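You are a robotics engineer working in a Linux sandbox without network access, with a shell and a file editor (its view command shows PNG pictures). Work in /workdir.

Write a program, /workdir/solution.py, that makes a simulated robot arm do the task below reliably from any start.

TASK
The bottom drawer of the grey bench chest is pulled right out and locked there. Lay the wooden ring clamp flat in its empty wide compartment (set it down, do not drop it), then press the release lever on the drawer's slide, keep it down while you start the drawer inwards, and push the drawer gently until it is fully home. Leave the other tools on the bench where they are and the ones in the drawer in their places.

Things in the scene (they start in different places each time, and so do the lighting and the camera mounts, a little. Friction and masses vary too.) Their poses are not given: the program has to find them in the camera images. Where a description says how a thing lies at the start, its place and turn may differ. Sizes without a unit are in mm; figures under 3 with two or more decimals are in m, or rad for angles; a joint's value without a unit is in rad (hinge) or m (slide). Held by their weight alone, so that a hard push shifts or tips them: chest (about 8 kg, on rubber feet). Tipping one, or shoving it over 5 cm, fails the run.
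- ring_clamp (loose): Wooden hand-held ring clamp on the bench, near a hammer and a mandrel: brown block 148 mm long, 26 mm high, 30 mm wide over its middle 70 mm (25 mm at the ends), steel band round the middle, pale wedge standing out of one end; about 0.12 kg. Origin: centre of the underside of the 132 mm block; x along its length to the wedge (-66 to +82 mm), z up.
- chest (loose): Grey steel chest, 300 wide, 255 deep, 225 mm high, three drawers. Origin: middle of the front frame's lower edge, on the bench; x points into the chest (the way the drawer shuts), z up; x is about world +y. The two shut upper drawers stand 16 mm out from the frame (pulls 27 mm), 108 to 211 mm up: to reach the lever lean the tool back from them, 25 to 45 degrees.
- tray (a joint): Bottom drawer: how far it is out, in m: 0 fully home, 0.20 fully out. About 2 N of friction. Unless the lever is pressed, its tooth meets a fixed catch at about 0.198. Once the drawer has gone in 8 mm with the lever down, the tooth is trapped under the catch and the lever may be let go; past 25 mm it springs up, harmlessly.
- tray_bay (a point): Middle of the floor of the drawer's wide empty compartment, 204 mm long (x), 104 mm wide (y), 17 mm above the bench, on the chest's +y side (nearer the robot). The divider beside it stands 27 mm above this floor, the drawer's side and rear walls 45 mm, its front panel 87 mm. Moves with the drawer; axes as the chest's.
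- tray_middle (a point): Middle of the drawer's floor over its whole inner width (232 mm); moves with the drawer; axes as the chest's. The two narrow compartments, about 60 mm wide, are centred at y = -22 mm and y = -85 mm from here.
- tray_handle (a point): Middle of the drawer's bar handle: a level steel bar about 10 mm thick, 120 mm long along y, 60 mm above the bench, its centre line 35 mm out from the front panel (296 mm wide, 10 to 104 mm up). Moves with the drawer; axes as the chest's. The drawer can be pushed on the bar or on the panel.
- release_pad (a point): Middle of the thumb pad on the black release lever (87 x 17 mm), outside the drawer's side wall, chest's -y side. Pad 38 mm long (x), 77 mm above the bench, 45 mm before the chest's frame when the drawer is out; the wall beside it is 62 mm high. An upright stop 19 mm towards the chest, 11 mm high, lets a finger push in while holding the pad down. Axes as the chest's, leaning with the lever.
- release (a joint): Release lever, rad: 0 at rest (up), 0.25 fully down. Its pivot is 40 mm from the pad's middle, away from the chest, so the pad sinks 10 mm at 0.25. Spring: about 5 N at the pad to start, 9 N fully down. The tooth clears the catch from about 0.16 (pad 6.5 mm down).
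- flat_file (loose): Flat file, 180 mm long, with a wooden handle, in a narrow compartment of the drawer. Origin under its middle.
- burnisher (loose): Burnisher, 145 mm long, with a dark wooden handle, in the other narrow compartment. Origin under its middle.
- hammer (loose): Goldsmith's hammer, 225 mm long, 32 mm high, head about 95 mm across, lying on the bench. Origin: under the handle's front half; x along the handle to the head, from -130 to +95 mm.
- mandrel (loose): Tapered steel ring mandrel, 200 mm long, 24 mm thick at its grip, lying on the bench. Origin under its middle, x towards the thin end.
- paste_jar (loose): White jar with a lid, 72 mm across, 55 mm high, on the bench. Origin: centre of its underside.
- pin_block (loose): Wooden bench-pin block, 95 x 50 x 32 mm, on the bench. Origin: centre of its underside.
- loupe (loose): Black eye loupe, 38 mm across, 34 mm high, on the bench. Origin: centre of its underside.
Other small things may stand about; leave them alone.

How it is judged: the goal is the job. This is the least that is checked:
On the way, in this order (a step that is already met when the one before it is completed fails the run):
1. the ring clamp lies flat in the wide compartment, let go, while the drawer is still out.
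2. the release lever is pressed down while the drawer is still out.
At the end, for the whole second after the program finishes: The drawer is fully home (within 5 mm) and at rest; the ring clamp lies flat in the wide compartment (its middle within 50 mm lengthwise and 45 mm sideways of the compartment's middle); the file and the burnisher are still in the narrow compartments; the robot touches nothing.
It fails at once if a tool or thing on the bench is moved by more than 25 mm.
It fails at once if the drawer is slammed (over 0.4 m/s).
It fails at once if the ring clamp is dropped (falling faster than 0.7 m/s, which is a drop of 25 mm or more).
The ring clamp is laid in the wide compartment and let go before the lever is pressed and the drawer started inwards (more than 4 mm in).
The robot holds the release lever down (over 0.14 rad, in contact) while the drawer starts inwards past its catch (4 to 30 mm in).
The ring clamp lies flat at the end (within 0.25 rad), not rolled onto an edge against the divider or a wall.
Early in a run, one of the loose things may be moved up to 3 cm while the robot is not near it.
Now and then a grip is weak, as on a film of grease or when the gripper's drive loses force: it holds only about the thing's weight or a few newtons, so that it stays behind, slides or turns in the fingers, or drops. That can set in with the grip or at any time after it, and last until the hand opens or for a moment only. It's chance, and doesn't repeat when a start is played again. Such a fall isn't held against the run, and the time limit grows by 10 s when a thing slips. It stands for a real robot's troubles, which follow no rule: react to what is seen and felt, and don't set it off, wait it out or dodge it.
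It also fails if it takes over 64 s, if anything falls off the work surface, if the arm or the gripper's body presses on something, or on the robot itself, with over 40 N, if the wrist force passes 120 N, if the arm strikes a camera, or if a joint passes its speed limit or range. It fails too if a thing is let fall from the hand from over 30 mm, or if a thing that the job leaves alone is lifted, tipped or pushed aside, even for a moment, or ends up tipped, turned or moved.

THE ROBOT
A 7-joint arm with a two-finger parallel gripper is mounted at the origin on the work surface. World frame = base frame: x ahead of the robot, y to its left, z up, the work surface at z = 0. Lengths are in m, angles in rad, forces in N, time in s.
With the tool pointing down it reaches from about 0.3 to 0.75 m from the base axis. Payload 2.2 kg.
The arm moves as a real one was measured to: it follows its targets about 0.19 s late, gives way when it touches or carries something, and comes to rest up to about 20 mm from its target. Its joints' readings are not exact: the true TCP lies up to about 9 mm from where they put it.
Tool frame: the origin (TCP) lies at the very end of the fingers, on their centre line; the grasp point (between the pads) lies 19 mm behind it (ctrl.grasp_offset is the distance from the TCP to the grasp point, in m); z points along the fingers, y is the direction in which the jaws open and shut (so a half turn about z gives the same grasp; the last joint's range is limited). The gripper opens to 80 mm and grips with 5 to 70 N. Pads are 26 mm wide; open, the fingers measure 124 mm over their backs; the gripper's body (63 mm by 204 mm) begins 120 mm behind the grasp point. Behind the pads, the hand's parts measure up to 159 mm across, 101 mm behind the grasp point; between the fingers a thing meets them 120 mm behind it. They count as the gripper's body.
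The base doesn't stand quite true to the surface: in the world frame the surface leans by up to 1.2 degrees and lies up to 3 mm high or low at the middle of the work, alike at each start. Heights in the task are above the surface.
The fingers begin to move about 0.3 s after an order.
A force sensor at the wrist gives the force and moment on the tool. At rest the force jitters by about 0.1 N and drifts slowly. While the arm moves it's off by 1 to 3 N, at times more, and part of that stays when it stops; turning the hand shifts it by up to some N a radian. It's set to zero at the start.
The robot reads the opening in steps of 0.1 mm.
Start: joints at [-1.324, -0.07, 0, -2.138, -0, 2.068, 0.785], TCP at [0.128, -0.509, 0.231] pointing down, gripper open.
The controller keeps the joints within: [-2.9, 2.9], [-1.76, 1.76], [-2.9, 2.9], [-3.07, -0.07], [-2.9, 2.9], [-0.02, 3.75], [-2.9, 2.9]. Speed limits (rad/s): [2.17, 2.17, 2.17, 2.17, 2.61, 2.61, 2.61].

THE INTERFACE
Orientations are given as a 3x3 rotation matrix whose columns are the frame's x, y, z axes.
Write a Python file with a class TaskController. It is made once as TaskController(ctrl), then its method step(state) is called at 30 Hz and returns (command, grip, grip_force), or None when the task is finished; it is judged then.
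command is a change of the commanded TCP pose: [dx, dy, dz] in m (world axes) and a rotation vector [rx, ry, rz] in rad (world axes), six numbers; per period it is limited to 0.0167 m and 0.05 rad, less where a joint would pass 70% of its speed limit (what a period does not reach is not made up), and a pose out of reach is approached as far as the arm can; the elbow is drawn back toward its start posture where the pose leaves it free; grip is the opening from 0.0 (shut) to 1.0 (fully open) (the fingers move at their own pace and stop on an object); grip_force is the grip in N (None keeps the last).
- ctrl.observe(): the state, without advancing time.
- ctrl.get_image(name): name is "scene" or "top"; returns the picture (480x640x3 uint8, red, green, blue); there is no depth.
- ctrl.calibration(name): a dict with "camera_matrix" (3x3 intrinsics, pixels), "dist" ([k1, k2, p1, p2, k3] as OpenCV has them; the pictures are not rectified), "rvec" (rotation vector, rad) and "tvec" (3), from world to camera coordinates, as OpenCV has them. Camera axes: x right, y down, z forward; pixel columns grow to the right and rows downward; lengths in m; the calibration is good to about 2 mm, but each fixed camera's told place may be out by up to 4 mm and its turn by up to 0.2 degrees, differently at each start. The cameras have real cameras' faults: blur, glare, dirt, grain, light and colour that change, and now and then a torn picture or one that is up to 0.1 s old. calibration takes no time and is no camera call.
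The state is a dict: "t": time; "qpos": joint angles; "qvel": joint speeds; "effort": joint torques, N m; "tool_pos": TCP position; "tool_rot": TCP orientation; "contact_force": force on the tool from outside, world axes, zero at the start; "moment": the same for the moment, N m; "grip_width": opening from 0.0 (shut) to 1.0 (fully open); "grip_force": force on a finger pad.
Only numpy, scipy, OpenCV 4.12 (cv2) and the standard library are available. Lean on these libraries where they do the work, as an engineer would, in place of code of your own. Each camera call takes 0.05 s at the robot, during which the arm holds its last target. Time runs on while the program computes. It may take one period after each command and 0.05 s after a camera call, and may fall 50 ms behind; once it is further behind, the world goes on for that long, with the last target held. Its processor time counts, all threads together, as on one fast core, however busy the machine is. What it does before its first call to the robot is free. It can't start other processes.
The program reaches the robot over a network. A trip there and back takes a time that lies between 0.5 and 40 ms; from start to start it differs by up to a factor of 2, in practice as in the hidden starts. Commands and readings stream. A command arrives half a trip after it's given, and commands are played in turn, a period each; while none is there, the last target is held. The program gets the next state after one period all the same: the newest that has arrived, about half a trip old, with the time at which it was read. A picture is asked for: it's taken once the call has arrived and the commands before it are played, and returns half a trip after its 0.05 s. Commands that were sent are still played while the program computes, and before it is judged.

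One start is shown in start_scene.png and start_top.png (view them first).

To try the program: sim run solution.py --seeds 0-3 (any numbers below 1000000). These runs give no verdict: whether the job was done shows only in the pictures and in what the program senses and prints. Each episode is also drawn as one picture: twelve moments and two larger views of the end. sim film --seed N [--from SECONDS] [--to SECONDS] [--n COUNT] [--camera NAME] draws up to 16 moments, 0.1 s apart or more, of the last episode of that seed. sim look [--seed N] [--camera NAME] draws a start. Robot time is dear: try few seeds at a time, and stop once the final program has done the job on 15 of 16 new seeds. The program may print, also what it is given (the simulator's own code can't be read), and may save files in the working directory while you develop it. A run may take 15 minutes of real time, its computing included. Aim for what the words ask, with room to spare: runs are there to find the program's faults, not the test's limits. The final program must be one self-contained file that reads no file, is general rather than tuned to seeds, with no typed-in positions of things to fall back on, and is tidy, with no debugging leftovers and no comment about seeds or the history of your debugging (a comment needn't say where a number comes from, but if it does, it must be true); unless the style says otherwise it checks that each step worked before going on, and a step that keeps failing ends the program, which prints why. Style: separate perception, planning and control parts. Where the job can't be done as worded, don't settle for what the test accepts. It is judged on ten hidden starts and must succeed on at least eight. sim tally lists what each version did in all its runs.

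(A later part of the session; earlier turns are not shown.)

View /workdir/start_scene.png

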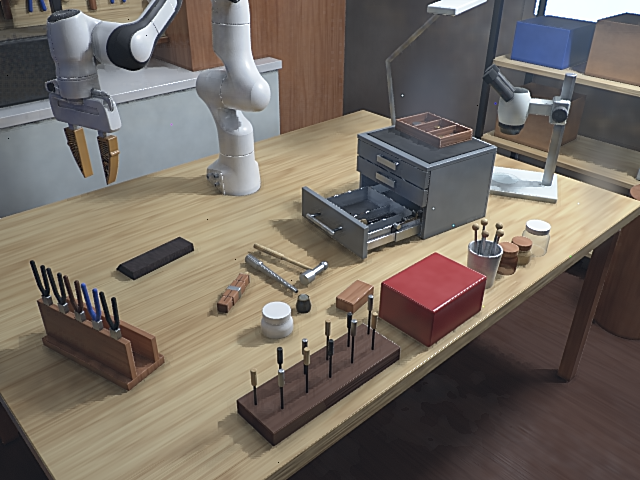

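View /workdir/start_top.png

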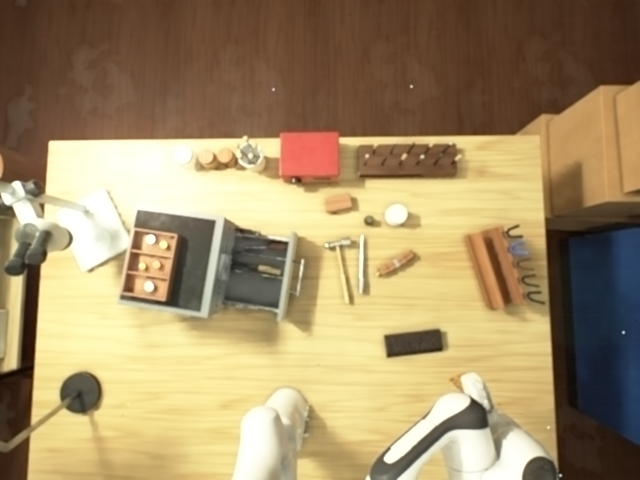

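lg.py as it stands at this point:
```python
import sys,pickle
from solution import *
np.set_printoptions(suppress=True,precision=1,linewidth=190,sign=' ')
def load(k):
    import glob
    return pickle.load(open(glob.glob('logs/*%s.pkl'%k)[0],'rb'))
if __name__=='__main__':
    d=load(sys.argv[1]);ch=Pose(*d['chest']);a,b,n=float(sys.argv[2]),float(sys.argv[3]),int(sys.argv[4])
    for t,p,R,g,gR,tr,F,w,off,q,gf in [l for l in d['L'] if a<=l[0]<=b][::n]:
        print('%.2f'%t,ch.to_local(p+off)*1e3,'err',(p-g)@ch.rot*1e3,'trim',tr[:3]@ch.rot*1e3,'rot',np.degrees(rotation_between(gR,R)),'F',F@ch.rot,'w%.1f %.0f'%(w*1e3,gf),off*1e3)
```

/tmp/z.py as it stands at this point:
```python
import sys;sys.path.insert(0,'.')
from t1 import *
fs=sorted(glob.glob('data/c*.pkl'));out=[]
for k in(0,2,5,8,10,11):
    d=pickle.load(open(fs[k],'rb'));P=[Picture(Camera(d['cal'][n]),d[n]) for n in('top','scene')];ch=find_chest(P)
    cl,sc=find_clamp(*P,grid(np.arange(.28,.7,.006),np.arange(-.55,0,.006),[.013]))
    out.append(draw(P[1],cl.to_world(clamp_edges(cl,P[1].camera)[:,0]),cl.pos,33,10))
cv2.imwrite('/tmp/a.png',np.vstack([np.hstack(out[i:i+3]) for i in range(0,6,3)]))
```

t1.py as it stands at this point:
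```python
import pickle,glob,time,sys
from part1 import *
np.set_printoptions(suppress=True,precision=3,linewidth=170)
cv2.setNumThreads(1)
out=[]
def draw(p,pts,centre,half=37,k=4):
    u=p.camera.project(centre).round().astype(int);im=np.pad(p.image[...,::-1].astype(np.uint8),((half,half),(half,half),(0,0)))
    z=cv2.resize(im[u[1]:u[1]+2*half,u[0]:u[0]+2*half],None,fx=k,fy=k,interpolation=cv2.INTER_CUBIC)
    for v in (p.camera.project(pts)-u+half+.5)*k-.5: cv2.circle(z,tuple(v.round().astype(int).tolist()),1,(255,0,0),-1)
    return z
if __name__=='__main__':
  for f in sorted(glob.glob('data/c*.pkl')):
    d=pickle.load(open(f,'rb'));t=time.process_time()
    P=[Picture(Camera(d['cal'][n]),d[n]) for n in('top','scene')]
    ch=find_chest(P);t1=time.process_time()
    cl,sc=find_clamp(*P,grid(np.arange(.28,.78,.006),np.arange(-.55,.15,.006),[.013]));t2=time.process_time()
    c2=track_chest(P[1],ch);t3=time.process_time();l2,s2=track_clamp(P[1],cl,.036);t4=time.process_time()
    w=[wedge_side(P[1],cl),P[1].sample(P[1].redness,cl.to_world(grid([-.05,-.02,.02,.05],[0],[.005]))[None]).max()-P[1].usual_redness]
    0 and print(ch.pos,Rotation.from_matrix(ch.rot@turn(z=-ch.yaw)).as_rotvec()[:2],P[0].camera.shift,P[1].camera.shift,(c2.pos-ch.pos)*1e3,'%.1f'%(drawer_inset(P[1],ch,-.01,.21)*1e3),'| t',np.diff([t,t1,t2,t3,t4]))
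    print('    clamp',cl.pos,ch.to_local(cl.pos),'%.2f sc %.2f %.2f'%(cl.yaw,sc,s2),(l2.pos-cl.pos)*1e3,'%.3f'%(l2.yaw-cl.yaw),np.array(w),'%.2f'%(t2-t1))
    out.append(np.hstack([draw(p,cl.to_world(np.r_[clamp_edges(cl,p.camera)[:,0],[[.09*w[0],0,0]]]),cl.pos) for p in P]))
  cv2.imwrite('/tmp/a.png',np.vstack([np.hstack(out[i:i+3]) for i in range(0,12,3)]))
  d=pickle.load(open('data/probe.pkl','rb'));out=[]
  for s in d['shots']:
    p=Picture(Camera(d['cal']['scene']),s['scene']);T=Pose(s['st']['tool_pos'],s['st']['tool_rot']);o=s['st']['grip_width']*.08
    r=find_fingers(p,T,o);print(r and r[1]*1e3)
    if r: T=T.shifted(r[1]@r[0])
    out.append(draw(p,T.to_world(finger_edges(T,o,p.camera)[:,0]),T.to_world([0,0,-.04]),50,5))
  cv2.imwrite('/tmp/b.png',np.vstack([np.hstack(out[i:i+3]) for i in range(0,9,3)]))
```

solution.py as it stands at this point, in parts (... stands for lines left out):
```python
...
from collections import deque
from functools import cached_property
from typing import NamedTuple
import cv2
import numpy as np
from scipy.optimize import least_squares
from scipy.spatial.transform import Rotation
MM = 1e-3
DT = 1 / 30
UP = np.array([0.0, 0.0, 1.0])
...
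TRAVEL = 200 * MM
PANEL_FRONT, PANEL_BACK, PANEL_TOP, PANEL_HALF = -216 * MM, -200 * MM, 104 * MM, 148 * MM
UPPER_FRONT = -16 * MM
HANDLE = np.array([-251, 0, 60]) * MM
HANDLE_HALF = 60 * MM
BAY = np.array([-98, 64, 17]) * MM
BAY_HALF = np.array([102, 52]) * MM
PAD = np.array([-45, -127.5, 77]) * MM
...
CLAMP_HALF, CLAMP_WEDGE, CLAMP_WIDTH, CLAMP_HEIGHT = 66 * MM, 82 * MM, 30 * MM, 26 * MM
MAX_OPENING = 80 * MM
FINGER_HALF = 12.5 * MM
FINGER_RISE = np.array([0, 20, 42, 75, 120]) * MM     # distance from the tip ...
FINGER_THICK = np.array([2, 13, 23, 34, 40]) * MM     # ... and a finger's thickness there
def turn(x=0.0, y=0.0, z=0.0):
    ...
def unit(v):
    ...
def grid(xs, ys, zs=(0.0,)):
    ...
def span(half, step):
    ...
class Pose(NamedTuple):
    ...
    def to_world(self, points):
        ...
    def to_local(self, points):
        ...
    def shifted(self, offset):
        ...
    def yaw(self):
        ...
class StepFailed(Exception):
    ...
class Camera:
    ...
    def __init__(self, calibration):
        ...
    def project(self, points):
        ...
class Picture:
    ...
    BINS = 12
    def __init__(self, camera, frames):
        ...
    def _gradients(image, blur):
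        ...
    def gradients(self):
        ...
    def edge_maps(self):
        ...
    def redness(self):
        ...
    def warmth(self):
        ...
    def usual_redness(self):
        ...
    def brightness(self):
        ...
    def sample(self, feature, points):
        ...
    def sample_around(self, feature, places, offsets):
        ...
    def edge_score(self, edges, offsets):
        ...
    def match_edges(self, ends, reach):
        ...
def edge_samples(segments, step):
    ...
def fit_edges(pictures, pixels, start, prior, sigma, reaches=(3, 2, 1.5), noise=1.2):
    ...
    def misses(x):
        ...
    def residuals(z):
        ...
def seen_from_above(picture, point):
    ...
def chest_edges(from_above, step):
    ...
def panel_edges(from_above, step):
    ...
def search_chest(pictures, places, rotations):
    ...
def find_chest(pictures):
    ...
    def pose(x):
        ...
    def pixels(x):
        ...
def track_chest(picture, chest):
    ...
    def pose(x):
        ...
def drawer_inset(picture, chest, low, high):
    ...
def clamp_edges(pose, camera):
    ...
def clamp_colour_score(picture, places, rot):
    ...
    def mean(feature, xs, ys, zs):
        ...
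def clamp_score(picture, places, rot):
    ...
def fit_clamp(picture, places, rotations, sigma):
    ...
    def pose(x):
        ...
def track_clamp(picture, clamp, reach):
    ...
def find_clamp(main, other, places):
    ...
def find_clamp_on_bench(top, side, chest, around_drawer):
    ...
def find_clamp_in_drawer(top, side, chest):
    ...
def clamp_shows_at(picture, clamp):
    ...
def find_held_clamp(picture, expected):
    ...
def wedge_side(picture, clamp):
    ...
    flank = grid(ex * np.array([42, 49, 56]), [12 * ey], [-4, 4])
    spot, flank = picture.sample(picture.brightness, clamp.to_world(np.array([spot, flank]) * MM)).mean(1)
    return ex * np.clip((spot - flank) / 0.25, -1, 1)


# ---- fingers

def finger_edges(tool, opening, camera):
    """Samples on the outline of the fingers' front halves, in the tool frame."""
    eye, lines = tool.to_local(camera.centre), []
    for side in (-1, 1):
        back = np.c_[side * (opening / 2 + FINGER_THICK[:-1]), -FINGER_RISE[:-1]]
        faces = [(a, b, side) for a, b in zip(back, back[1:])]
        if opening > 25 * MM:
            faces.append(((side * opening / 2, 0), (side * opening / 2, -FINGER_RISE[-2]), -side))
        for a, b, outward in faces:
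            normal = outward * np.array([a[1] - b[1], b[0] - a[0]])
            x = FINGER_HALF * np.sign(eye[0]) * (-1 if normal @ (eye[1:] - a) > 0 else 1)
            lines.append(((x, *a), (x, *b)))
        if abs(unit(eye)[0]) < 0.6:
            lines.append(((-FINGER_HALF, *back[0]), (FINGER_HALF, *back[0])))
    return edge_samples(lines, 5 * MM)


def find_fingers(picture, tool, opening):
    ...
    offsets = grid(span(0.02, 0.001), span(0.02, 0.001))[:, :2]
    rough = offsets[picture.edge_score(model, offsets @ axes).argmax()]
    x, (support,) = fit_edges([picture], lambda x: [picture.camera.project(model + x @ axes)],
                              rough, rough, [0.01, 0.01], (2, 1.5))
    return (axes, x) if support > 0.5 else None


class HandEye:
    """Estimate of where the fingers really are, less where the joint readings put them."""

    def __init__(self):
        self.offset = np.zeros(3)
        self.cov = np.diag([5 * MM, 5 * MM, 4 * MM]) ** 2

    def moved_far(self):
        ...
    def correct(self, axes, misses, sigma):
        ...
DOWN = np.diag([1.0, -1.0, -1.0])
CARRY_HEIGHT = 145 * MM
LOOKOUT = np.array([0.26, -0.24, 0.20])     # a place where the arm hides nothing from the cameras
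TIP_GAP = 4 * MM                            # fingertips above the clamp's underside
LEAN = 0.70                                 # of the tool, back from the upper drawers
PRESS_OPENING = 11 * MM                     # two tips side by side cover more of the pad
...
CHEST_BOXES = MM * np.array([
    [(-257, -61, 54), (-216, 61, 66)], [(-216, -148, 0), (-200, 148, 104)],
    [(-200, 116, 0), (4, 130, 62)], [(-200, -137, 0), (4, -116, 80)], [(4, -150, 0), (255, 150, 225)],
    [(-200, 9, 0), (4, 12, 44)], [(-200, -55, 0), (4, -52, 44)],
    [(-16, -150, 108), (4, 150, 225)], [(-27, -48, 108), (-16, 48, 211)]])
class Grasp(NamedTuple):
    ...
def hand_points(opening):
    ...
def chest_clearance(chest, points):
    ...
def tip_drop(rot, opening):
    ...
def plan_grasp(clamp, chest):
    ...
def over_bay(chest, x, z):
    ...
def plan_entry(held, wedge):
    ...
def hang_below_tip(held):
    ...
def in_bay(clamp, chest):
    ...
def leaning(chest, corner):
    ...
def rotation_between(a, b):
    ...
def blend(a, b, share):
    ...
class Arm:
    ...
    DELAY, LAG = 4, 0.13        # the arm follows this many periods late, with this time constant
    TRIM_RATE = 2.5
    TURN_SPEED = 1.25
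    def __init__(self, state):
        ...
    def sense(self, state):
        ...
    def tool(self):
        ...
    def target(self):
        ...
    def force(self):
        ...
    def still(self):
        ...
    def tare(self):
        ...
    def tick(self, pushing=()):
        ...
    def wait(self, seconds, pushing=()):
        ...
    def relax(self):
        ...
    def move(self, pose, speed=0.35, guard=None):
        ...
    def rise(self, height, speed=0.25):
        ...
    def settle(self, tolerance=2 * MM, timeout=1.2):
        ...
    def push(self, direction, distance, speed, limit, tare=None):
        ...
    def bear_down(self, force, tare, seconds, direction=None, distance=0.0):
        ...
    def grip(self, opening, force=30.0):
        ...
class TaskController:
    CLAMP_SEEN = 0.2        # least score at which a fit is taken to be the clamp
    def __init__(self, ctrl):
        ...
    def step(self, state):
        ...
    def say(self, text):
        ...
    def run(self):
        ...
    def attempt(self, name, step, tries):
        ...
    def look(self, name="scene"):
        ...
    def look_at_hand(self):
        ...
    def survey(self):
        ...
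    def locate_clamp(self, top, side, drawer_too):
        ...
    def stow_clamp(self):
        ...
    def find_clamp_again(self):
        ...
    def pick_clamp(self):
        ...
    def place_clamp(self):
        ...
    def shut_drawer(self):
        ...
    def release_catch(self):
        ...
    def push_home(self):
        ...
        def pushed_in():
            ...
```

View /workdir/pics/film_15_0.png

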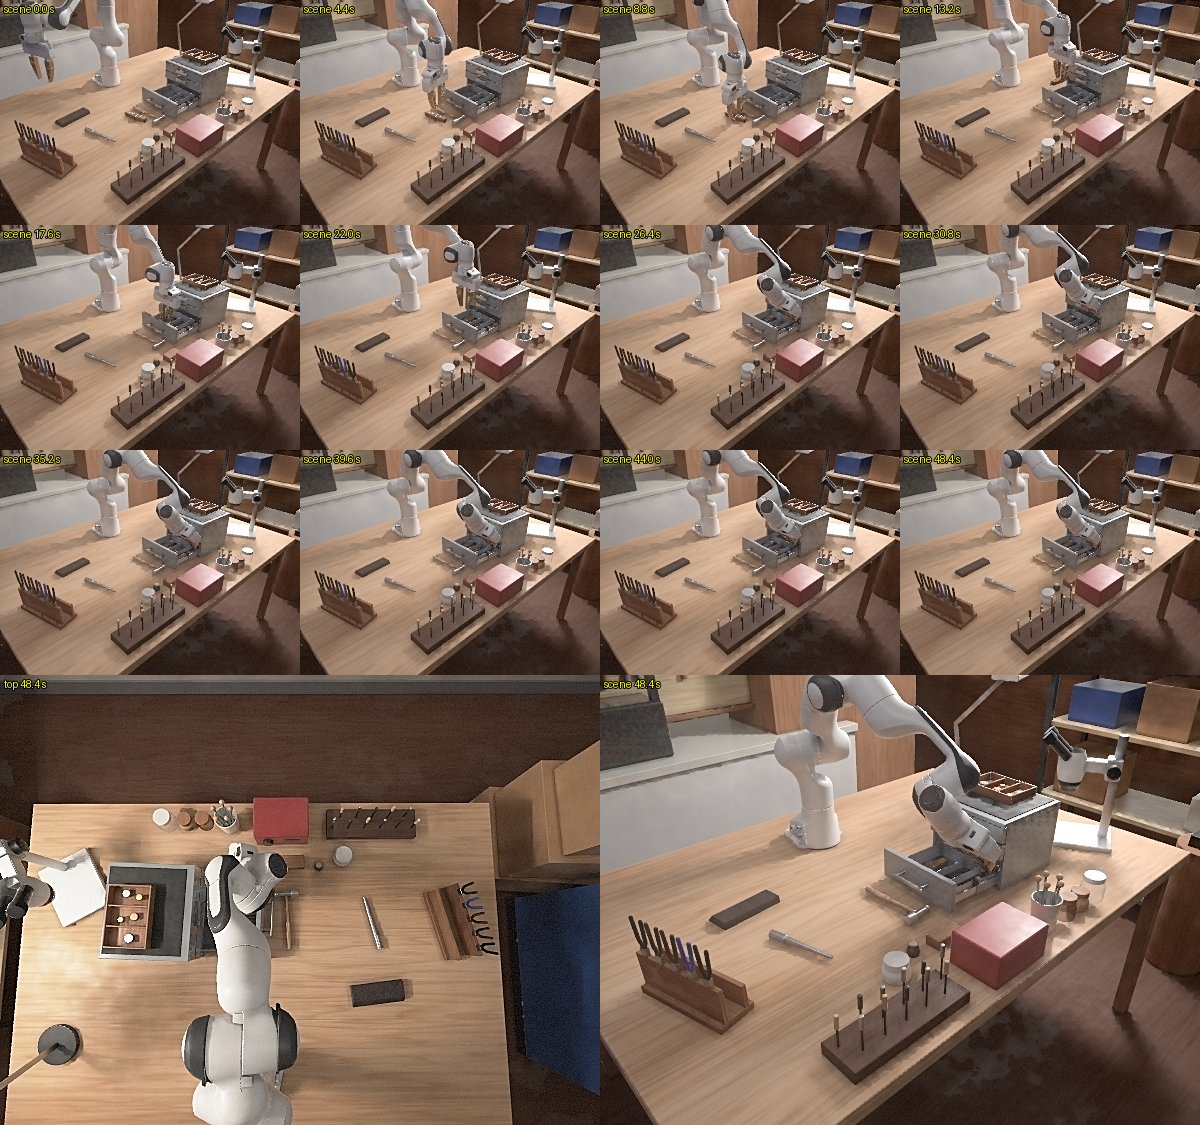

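```bash
cd /workdir; cat > ov.py <<'E'
from lg import *
def pic(d,s):
    c=Camera(d['cal'][s['name']]);c.shift=s['shift'];return Picture(c,[s['img']]*3)
def draw(p,sets,centre,half=45,k=5):
    u=p.camera.project(centre).round().astype(int);im=np.pad(p.image[...,::-1].astype(np.uint8),((half,half),(half,half),(0,0)))
    z=cv2.resize(im[u[1]:u[1]+2*half,u[0]:u[0]+2*half],None,fx=k,fy=k,interpolation=cv2.INTER_CUBIC)
    for pts,col in zip(sets,[(255,0,0),(0,255,0),(0,0,255)]):
        for v in (p.camera.project(pts)-u+half+.5)*k-.5: cv2.circle(z,tuple(v.round().astype(int).tolist()),1,col,-1)
    return z
def sheet(out,n=4,f='/tmp/a.png'):
    out=out+[out[0]*0]*(-len(out)%n);cv2.imwrite(f,np.vstack([np.hstack(out[i:i+n]) for i in range(0,len(out),n)]))
if __name__=='__main__':
  out=[]
  for k in sys.argv[1:]:
    d=load(k)
    for s in d['S'][2:6]:
        p=pic(d,s);T=Pose(*s['tool']);r=find_fingers(p,T,s['w']);ch=Pose(*s['chest'])
        T2=T.shifted(r[1]@r[0]) if r else T
        print(k,'%.1f'%s['t'],r and (r[1]+r[0]@s['off'])*1e3)
        sets=[T2.to_world(finger_edges(T,s['w'],p.camera)[:,0])]
        if s is d['S'][3]:
            cl,sc=find_held_clamp(p,Pose(T2.to_world(s['held'][0]),T.rot@DOWN));print('   held',T2.to_local(cl.pos)*1e3,s['held'][0]*1e3,'%.2f %.2f pitch %.2f'%(sc,wedge_side(p,cl),cl.rot[2,0]))
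            sets.append(cl.to_world(clamp_edges(cl,p.camera)[:,0]))
        z=draw(p,sets,T.to_world([0,0,-.02 if s is not d['S'][4] else .06]));cv2.putText(z,'%s %.1f'%(k,s['t']),(5,15),0,.5,(0,255,255));out.append(z)
  sheet(out)
E
python3 ov.py 715 747; python3 lg.py 747 27 30 3
```

View /tmp/a.png

```text
715 4.3 [ 4.2  3.7]
715 12.5 [-0.9 18.3]
   held [-5.   0.2  3.1] [ -2.4   0.  -10.8] 0.25 -1.00 pitch 0.11
715 22.1 [ 1.8  6.2]
715 24.7 [ 5.2  0.8]
747 4.9 [ 3.   3.7]
747 13.4 [  0.3  24.6]
   held [10.6 -0.1 -0.4] [-1.   0.  -9.9] 0.14 1.00 pitch 0.57
747 22.6 [ 1.   2.6]
747 25.2 [11.  -2.9]
27.02 [ -35.1 -129.    97.4] err [ 0.  -1.5 -1.6] trim [-0.9  2.1  0.9] rot [ 0.4  0.3 -0. ] F [ 3.8  3.1  1.5] w11.0 0 [ 2.9  9.1  0.8]
27.12 [ -34.7 -129.    97.1] err [ 0.4 -1.4 -1.9] trim [-0.9  2.4  1.3] rot [ 0.4  0.3  0. ] F [ 3.6  3.1  1.5] w11.0 0 [ 2.9  9.1  0.8]
27.22 [ -34.6 -128.9   96.9] err [ 0.6 -1.4 -0.5] trim [-1.1  2.8  1.5] rot [ 0.3  0.2  0. ] F [ 3.5  3.   1.4] w11.0 0 [ 2.9  9.1  0.8]
27.32 [ -34.6 -128.9   96.8] err [ 0.6 -1.4  1.9] trim [-1.2  3.1  1.5] rot [ 0.3  0.2  0.1] F [ 3.6  3.   1.5] w11.0 0 [ 2.9  9.1  0.8]
27.42 [ -34.8 -128.8   96.3] err [ 0.4 -1.3  3.9] trim [-1.3  3.5  1.5] rot [ 0.3  0.2  0. ] F [ 3.7  2.9  1.6] w11.0 0 [ 2.9  9.1  0.8]
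27.52 [ -35.1 -128.2   95. ] err [ 0.1 -0.8  5.1] trim [-1.4  3.7  1.5] rot [ 0.2  0.1 -0. ] F [ 3.5  3.1  1.6] w11.0 0 [ 2.9  9.1  0.8]
27.62 [ -35.3 -127.3   93.2] err [-0.1  0.1  5.9] trim [-1.3  3.7  1.5] rot [ 0.1  0.1 -0. ] F [ 3.8  3.   1.7] w11.0 0 [ 2.9  9.1  0.8]
27.72 [ -35.5 -126.3   91.4] err [-0.2  1.1  6.5] trim [-1.3  3.5  1.5] rot [ 0.1  0.1 -0.1] F [ 3.9  3.1  1.5] w11.0 0 [ 2.9  9.1  0.8]
27.82 [ -35.6 -125.4   89.7] err [-0.3  2.   7.3] trim [-1.2  3.1  1.5] rot [-0.   0.  -0.1] F [ 3.8  3.2  1.8] w11.0 0 [ 2.9  9.1  0.8]
27.92 [ -35.7 -124.6   88.2] err [-0.4  2.7  8.3] trim [-1.1  2.5  1.5] rot [-0.1 -0.  -0.1] F [ 3.9  3.2  1.3] w11.0 0 [ 2.9  9.1  0.8]
28.02 [ -35.7 -124.2   86.8] err [-0.4  3.2  9.4] trim [-1.   1.7  1.5] rot [-0.2 -0.  -0.1] F [ 3.9  3.   1.7] w11.0 0 [ 2.9  9.1  0.8]
28.12 [ -35.7 -124.1   85.1] err [-0.3  3.2 10.2] trim [-0.8  0.8  1.5] rot [-0.2 -0.1 -0.1] F [ 3.9  2.8  1.7] w11.0 0 [ 2.9  9.1  0.8]
28.22 [ -35.6 -124.1   82.9] err [-0.2  3.2 10.5] trim [-0.8  0.   1.5] rot [-0.2 -0.1 -0.1] F [ 3.8  2.9  3.3] w11.0 1 [ 2.9  9.1  0.8]
28.32 [ -35.5 -124.2   82.3] err [-0.1  3.1 12.3] trim [-0.7 -0.8  1.5] rot [-0.1 -0.1 -0.1] F [ 3.1  3.1  4.8] w11.0 2 [ 2.9  9.1  0.8]
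28.42 [ -35.6 -124.3   82.3] err [-0.1  3.  14.7] trim [-0.6 -1.6  1.5] rot [-0.1 -0.1 -0.1] F [ 3.1  3.4  5.1] w11.0 2 [ 2.9  9.1  0.8]
28.52 [ -35.4 -124.2   81.5] err [  0.1   3.   16.1] trim [-0.6 -2.3  1.5] rot [ 0.  -0.1 -0.1] F [ 3.2  3.3  5.8] w11.0 2 [ 2.9  9.1  0.8]
28.62 [ -35.  -124.3   80.1] err [  0.5   3.   16.7] trim [-0.6 -3.1  1.5] rot [ 0.1 -0.1 -0.1] F [ 3.   3.8  6.8] w11.0 3 [ 2.9  9.1  0.8]
28.72 [ -34.9 -124.6   79.5] err [  0.6   2.6  17.9] trim [-0.8 -3.8  1.5] rot [ 0.1 -0.1 -0.1] F [ 2.6  5.1  8.6] w11.0 3 [ 2.9  9.1  0.8]
28.82 [ -35.  -124.6   79.2] err [  0.6   2.6  19.1] trim [-0.9 -4.5  1.5] rot [ 0.2 -0.1 -0.1] F [ 2.8  5.   8.5] w11.0 4 [ 2.9  9.1  0.8]
28.92 [ -35.  -124.7   78.5] err [  0.5   2.5  19.9] trim [-0.9 -5.2  1.5] rot [ 0.2 -0.  -0. ] F [ 2.7  5.4  8.8] w11.0 4 [ 2.9  9.1  0.8]
29.02 [ -35.1 -124.8   77.5] err [  0.5   2.5  20.3] trim [-1.  -5.9  1.5] rot [ 0.2  0.   0. ] F [ 2.6  5.7  9.9] w11.0 4 [ 2.9  9.1  0.8]
29.12 [ -35.1 -125.    77.1] err [  0.5   2.2  20.9] trim [-1.1 -6.5  1.5] rot [ 0.2  0.   0.1] F [  2.6   6.8  11.3] w11.0 5 [ 2.9  9.1  0.8]
29.22 [ -35.1 -125.    77. ] err [  0.5   2.2  21.7] trim [-1.2 -7.   1.4] rot [ 0.2  0.   0.2] F [  2.5   7.1  11.6] w11.0 5 [ 2.9  9.1  0.8]
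29.32 [ -35.1 -125.1   76.9] err [  0.5   2.1  22.4] trim [-1.2 -7.6  1.4] rot [ 0.2 -0.   0.2] F [  2.3   7.6  12.3] w11.0 5 [ 2.9  9.1  0.8]
29.42 [ -35.  -125.3   76.7] err [  0.6   1.9  22.9] trim [-1.3 -8.1  1.4] rot [ 0.3 -0.   0.3] F [  2.4   7.9  12.7] w11.0 5 [ 2.9  9.1  0.8]
29.52 [ -35.  -125.4   76.6] err [  0.6   1.8  23.4] trim [-1.4 -8.6  1.4] rot [ 0.3 -0.   0.3] F [  2.3   8.2  13.3] w11.0 6 [ 2.9  9.1  0.8]
29.62 [ -35.  -125.4   76.5] err [-0.   0.  -2.4] trim [-1.4 -8.8  1.4] rot [ 0.3 -0.1  0.4] F [  2.1   8.6  13.7] w11.0 6 [ 2.9  9.1  0.8]
29.72 [ -34.9 -125.7   76.6] err [ -0.1  -0.2 -12.9] trim [-1.5 -8.8  1.5] rot [ 0.3 -0.1  0.4] F [  2.3   8.6  12.2] w11.0 6 [ 2.9  9.1  0.8]
29.82 [ -34.6 -128.    79.3] err [  0.1  -2.4 -25.9] trim [-1.5 -8.4  1.6] rot [ 0.2 -0.4  0.6] F [ 3.5  5.3  4.8] w11.0 2 [ 2.9  9.1  0.8]
29.92 [ -35.  -131.9   84.2] err [ -0.4  -6.2 -38. ] trim [-1.6 -7.1  1.6] rot [-0.  -0.8  0.5] F [ 3.3  3.5  1.4] w11.0 0 [ 2.9  9.1  0.8]
```

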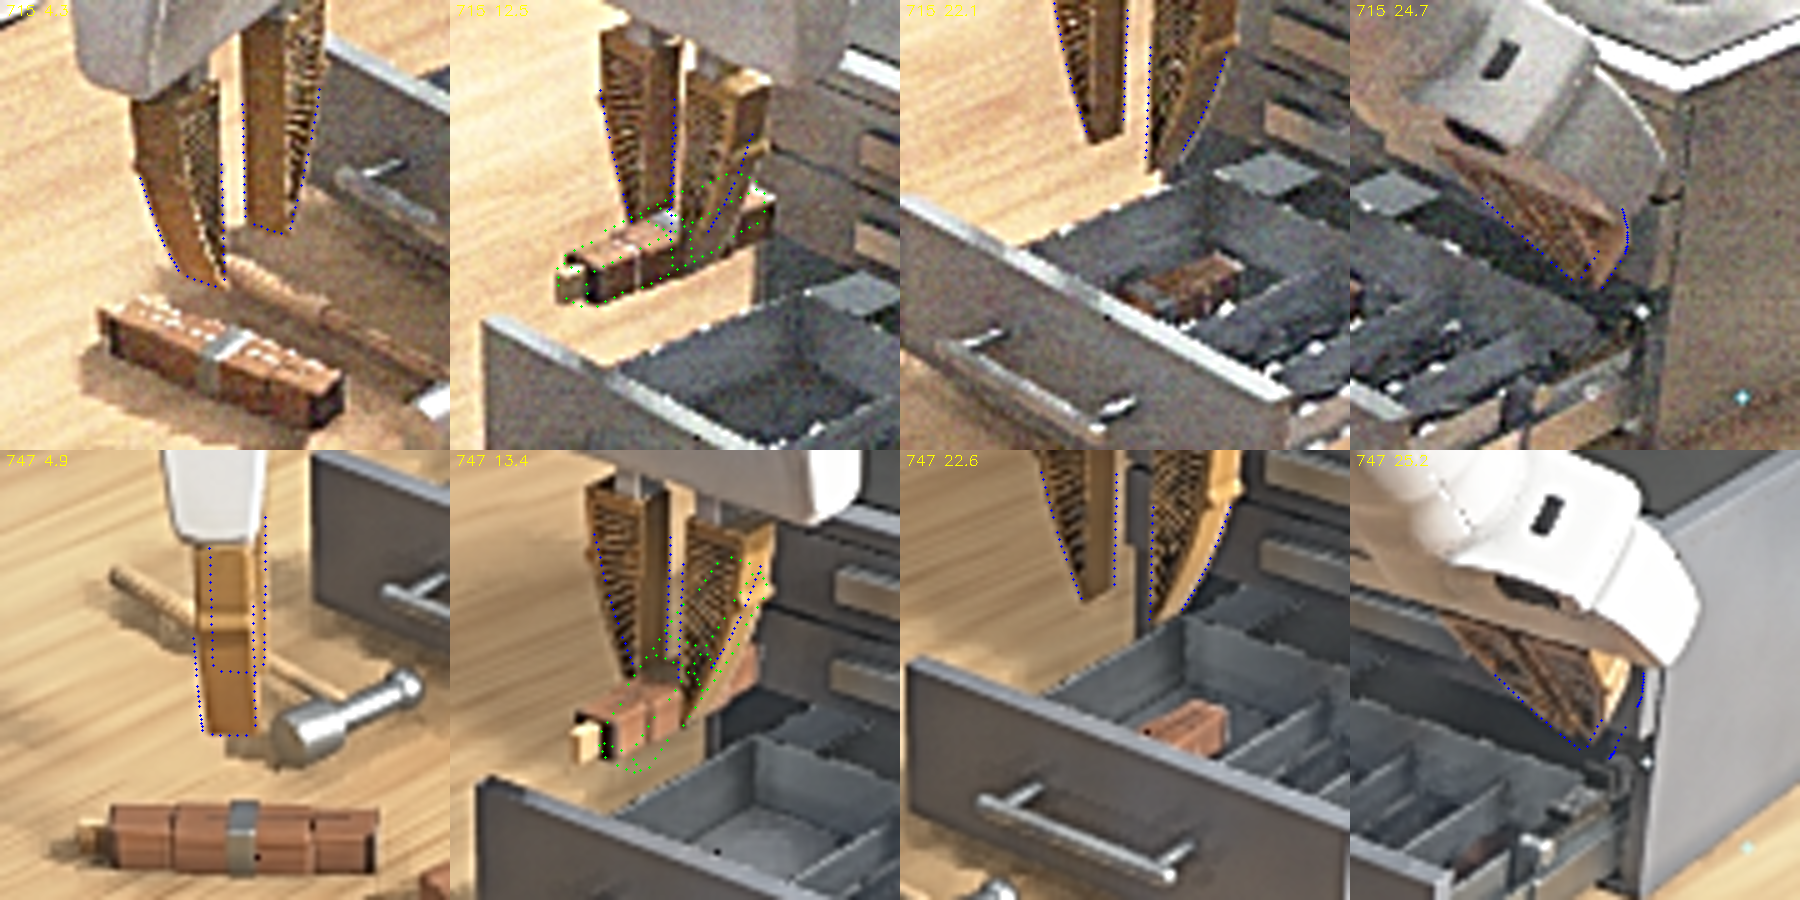

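```bash
cd /workdir; python3 - <<'E'
s=open('solution.py').read()
a=s.index('def finger_edges');b=s.index('class HandEye')
s=s[:a]+'''def finger_edges(tool, opening, camera, grow=0.0):
    """Samples on the outline of the fingers' front halves, in the tool frame."""
    eye, lines = tool.to_local(camera.centre), []
    half, tip = FINGER_HALF + grow, grow - FINGER_RISE[:-1]
    for side in (-1, 1):
        back = np.c_[side * (opening / 2 + FINGER_THICK[:-1] + grow), tip]
        faces = [(a, b, side) for a, b in zip(back, back[1:])]
        if opening > 25 * MM:
            pad = side * (opening / 2 - grow)
            faces.append(((pad, tip[0]), (pad, tip[-1]), -side))
        for a, b, outward in faces:
            normal = outward * np.array([a[1] - b[1], b[0] - a[0]])
            x = half * np.sign(eye[0]) * (-1 if normal @ (eye[1:] - a) > 0 else 1)
            lines.append(((x, *a), (x, *b)))
        if (unit(eye)[1] * side > 0.3) or (opening > 25 * MM and abs(unit(eye)[1]) > 0.3):
            lines += 2 * [((-half, *back[0]), (half, *back[0]))]
    return edge_samples(lines, 5 * MM)


def find_fingers(picture, tool, opening):
    """Offset, across the line of sight, of the orange fingers from where `tool` puts them.

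    Returns the two directions (2x3) and the offset along each, or None if they aren't seen."""
    model, inside, outside = (tool.to_world(finger_edges(tool, opening, picture.camera, grow))
                              for grow in (0, -2.5 * MM, 3.5 * MM))
    sight = unit(tool.pos - picture.camera.centre)
    right = unit(np.cross(sight, UP))
    axes = np.array([right, np.cross(right, sight)])
    offsets = grid(span(0.016, 0.001), span(0.016, 0.001))[:, :2]
    inner, outer = (picture.sample_around(picture.warmth, offsets @ axes, points[:, 0]).mean(0)
                    for points in (inside, outside))
    scores = picture.edge_score(model, offsets @ axes) + 0.6 * (inner - outer) - 250 * (offsets ** 2).sum(1)
    rough = offsets[scores.argmax()]
    x, (support,) = fit_edges([picture], lambda x: [picture.camera.project(model + x @ axes)],
                              rough, rough, [0.002, 0.002], (1.5, 1.5))
    return (axes, x) if support > 0.45 else None


'''+s[b:]
open('solution.py','w').write(s)
E
cat > /tmp/f.py <<'E'
import sys;sys.path.insert(0,'.')
from ov import *
out=[]
for k in('715','747'):
    d=load(k)
    for s in d['S'][2:]:
        p=pic(d,s);T=Pose(*s['tool']).shifted(-s['off']);ch=Pose(*s['chest'])
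        if s is d['S'][3]:
            T=T.shifted(d['L'][300][8]);cl,sc=find_held_clamp(p,Pose(T.to_world(s['held'][0]),T.rot@DOWN));print('   held',T.to_local(cl.pos)*1e3,s['held'][0]*1e3,'%.2f %.2f pitch %.2f'%(sc,wedge_side(p,cl),cl.rot[2,0]))
            out.append(draw(p,[cl.to_world(clamp_edges(cl,p.camera)[:,0])],T.pos,36,6));continue
        r=find_fingers(p,T,s['w']);print(k,s['t'],r and r[1]*1e3);T2=T.shifted(r[1]@r[0]) if r else T
        out.append(draw(p,[T2.to_world(finger_edges(T,s['w'],p.camera)[:,0])],T.to_world([0,0,-.02]),36,6))
sheet(out)
d=pickle.load(open('data/probe.pkl','rb'))
for s in d['shots']:
    p=Picture(Camera(d['cal']['scene']),s['scene']);p.camera.shift=np.array([-.7,-2.7]);T=Pose(s['st']['tool_pos'],s['st']['tool_rot']);r=find_fingers(p,T,s['st']['grip_width']*.08);print(r and r[1]*1e3)
E
python3 /tmp/f.py
```

View /tmp/a.png

```text
715 4.3 [ 4.2  2.9]
   held [ -4.4   0.3 -10.5] [ -2.4   0.  -10.8] 0.29 -1.00 pitch 0.03
715 22.075 [ 2.4  1.9]
715 24.6583 [ 4.6  1.5]
715 30.6 [ 4.8  2.9]
715 36.5833 [ 4.6  2.6]
715 42.425 [ 3.9  2.2]
747 4.875 [ 4.7  3.6]
   held [ -5.9  -0.1 -10.3] [-1.   0.  -9.9] 0.21 -1.00 pitch -0.01
747 22.65 [ 1.  3.]
747 25.2333 [ 2.7  2.3]
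747 31.25 [ 2.7  3.6]
747 37.025 [ 2.7  3.5]
747 41.975 [ 3.2  6. ]
[ 7.8 -1.3]
[ 8.2 -1. ]
[ 6.8 -0.4]
[ 6.9  1.7]
[ 5.6  3. ]
[ 1.   2.7]
[ 3.1  8.4]
[ 3.7  4.6]
[ 3.9  1.6]
```

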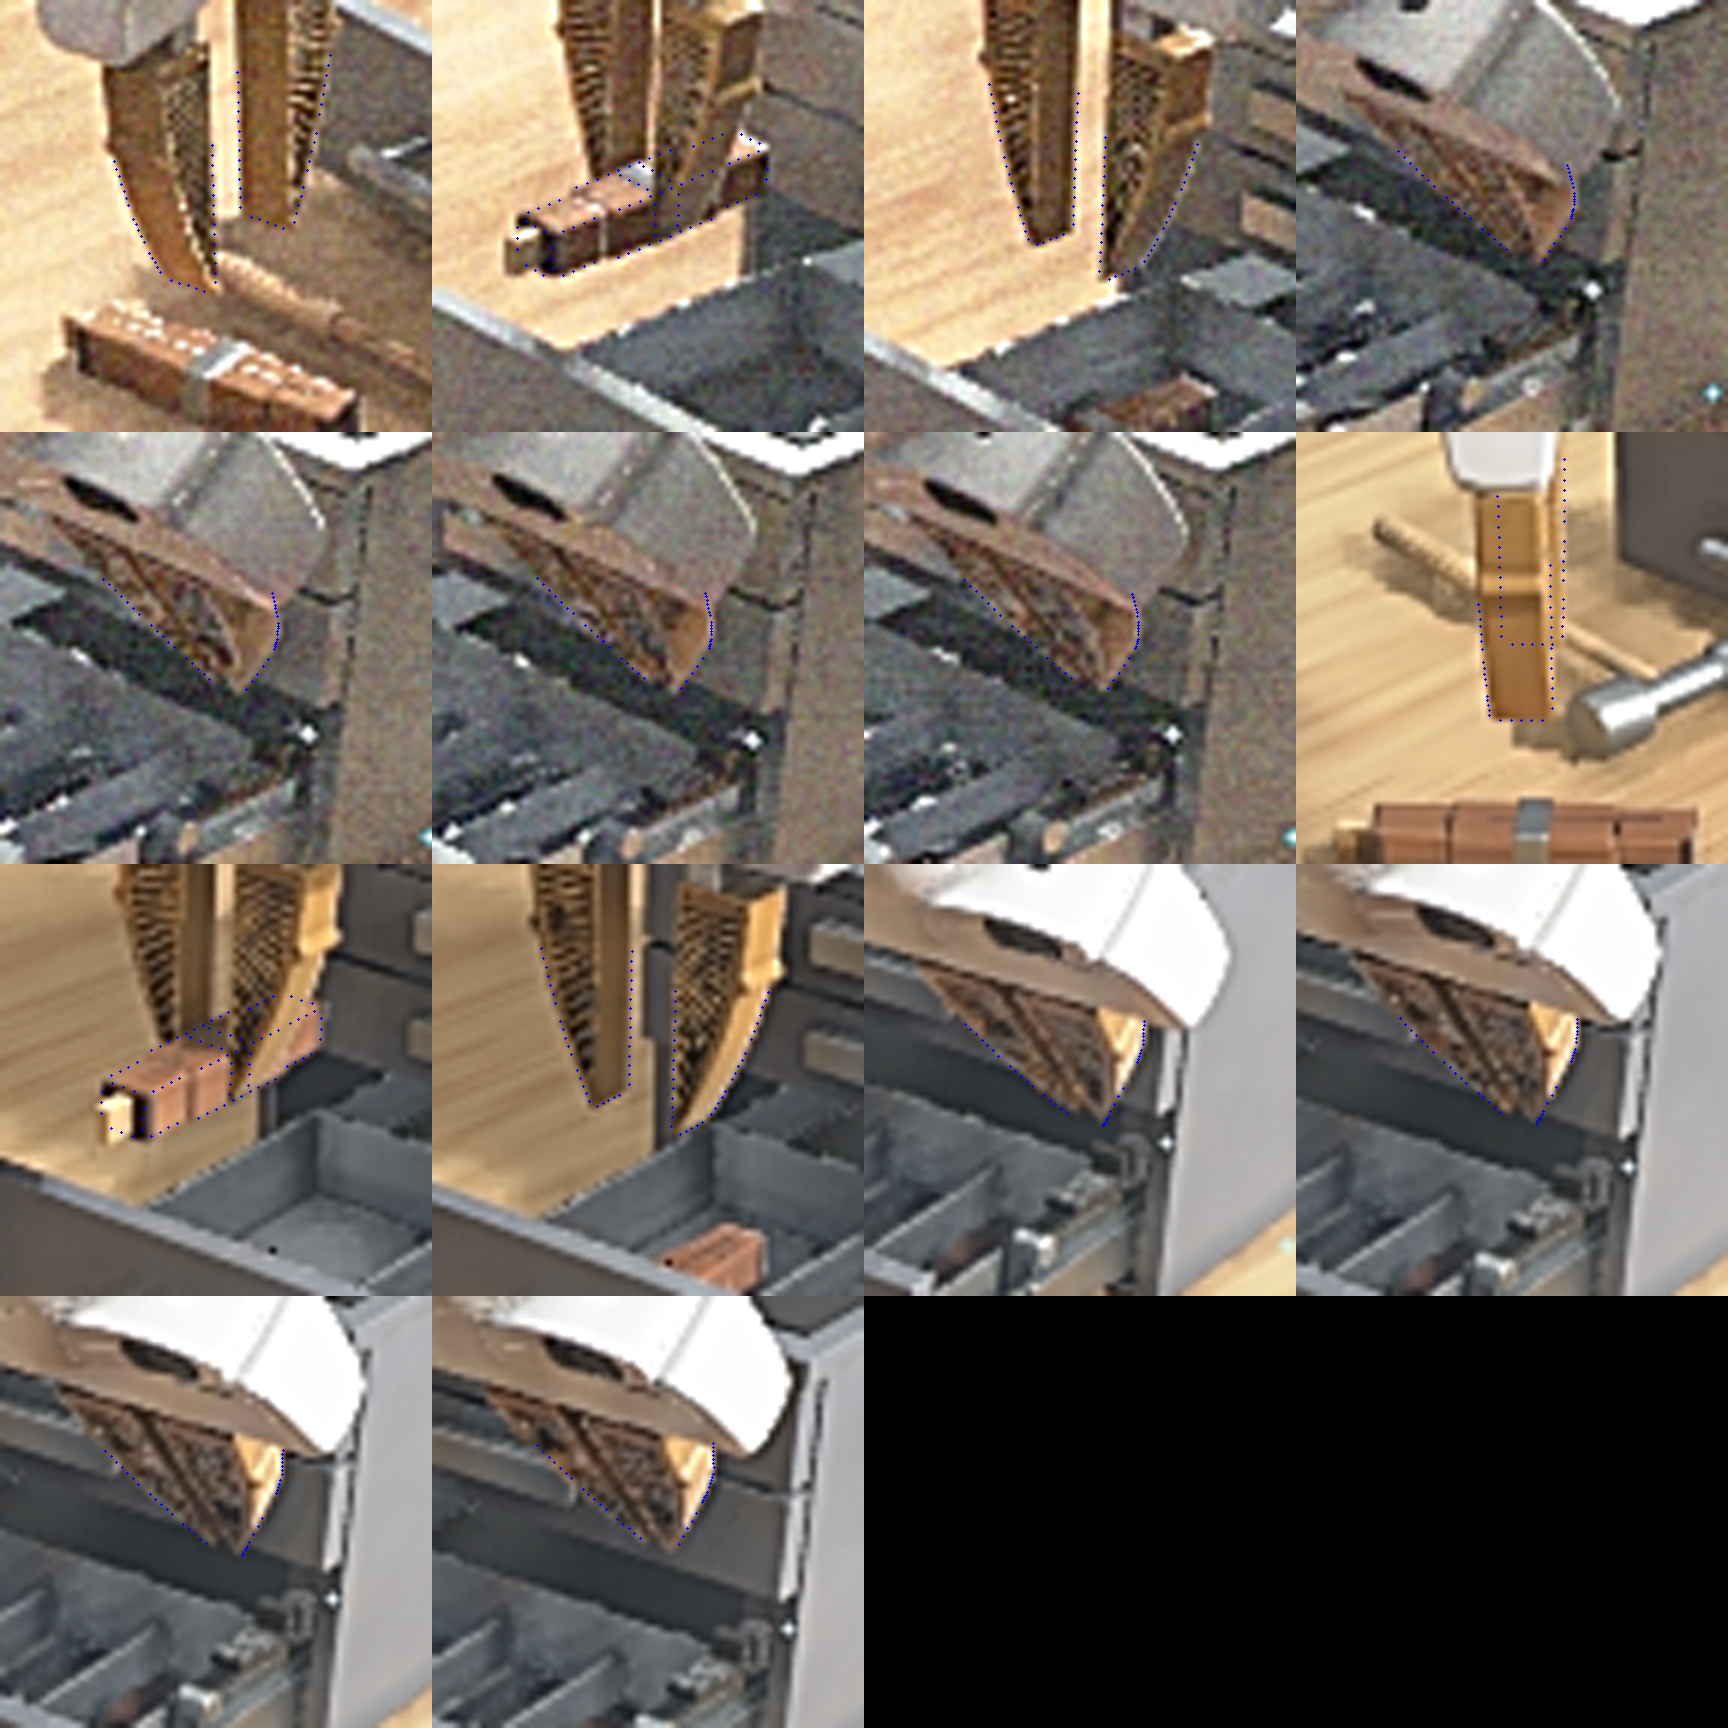

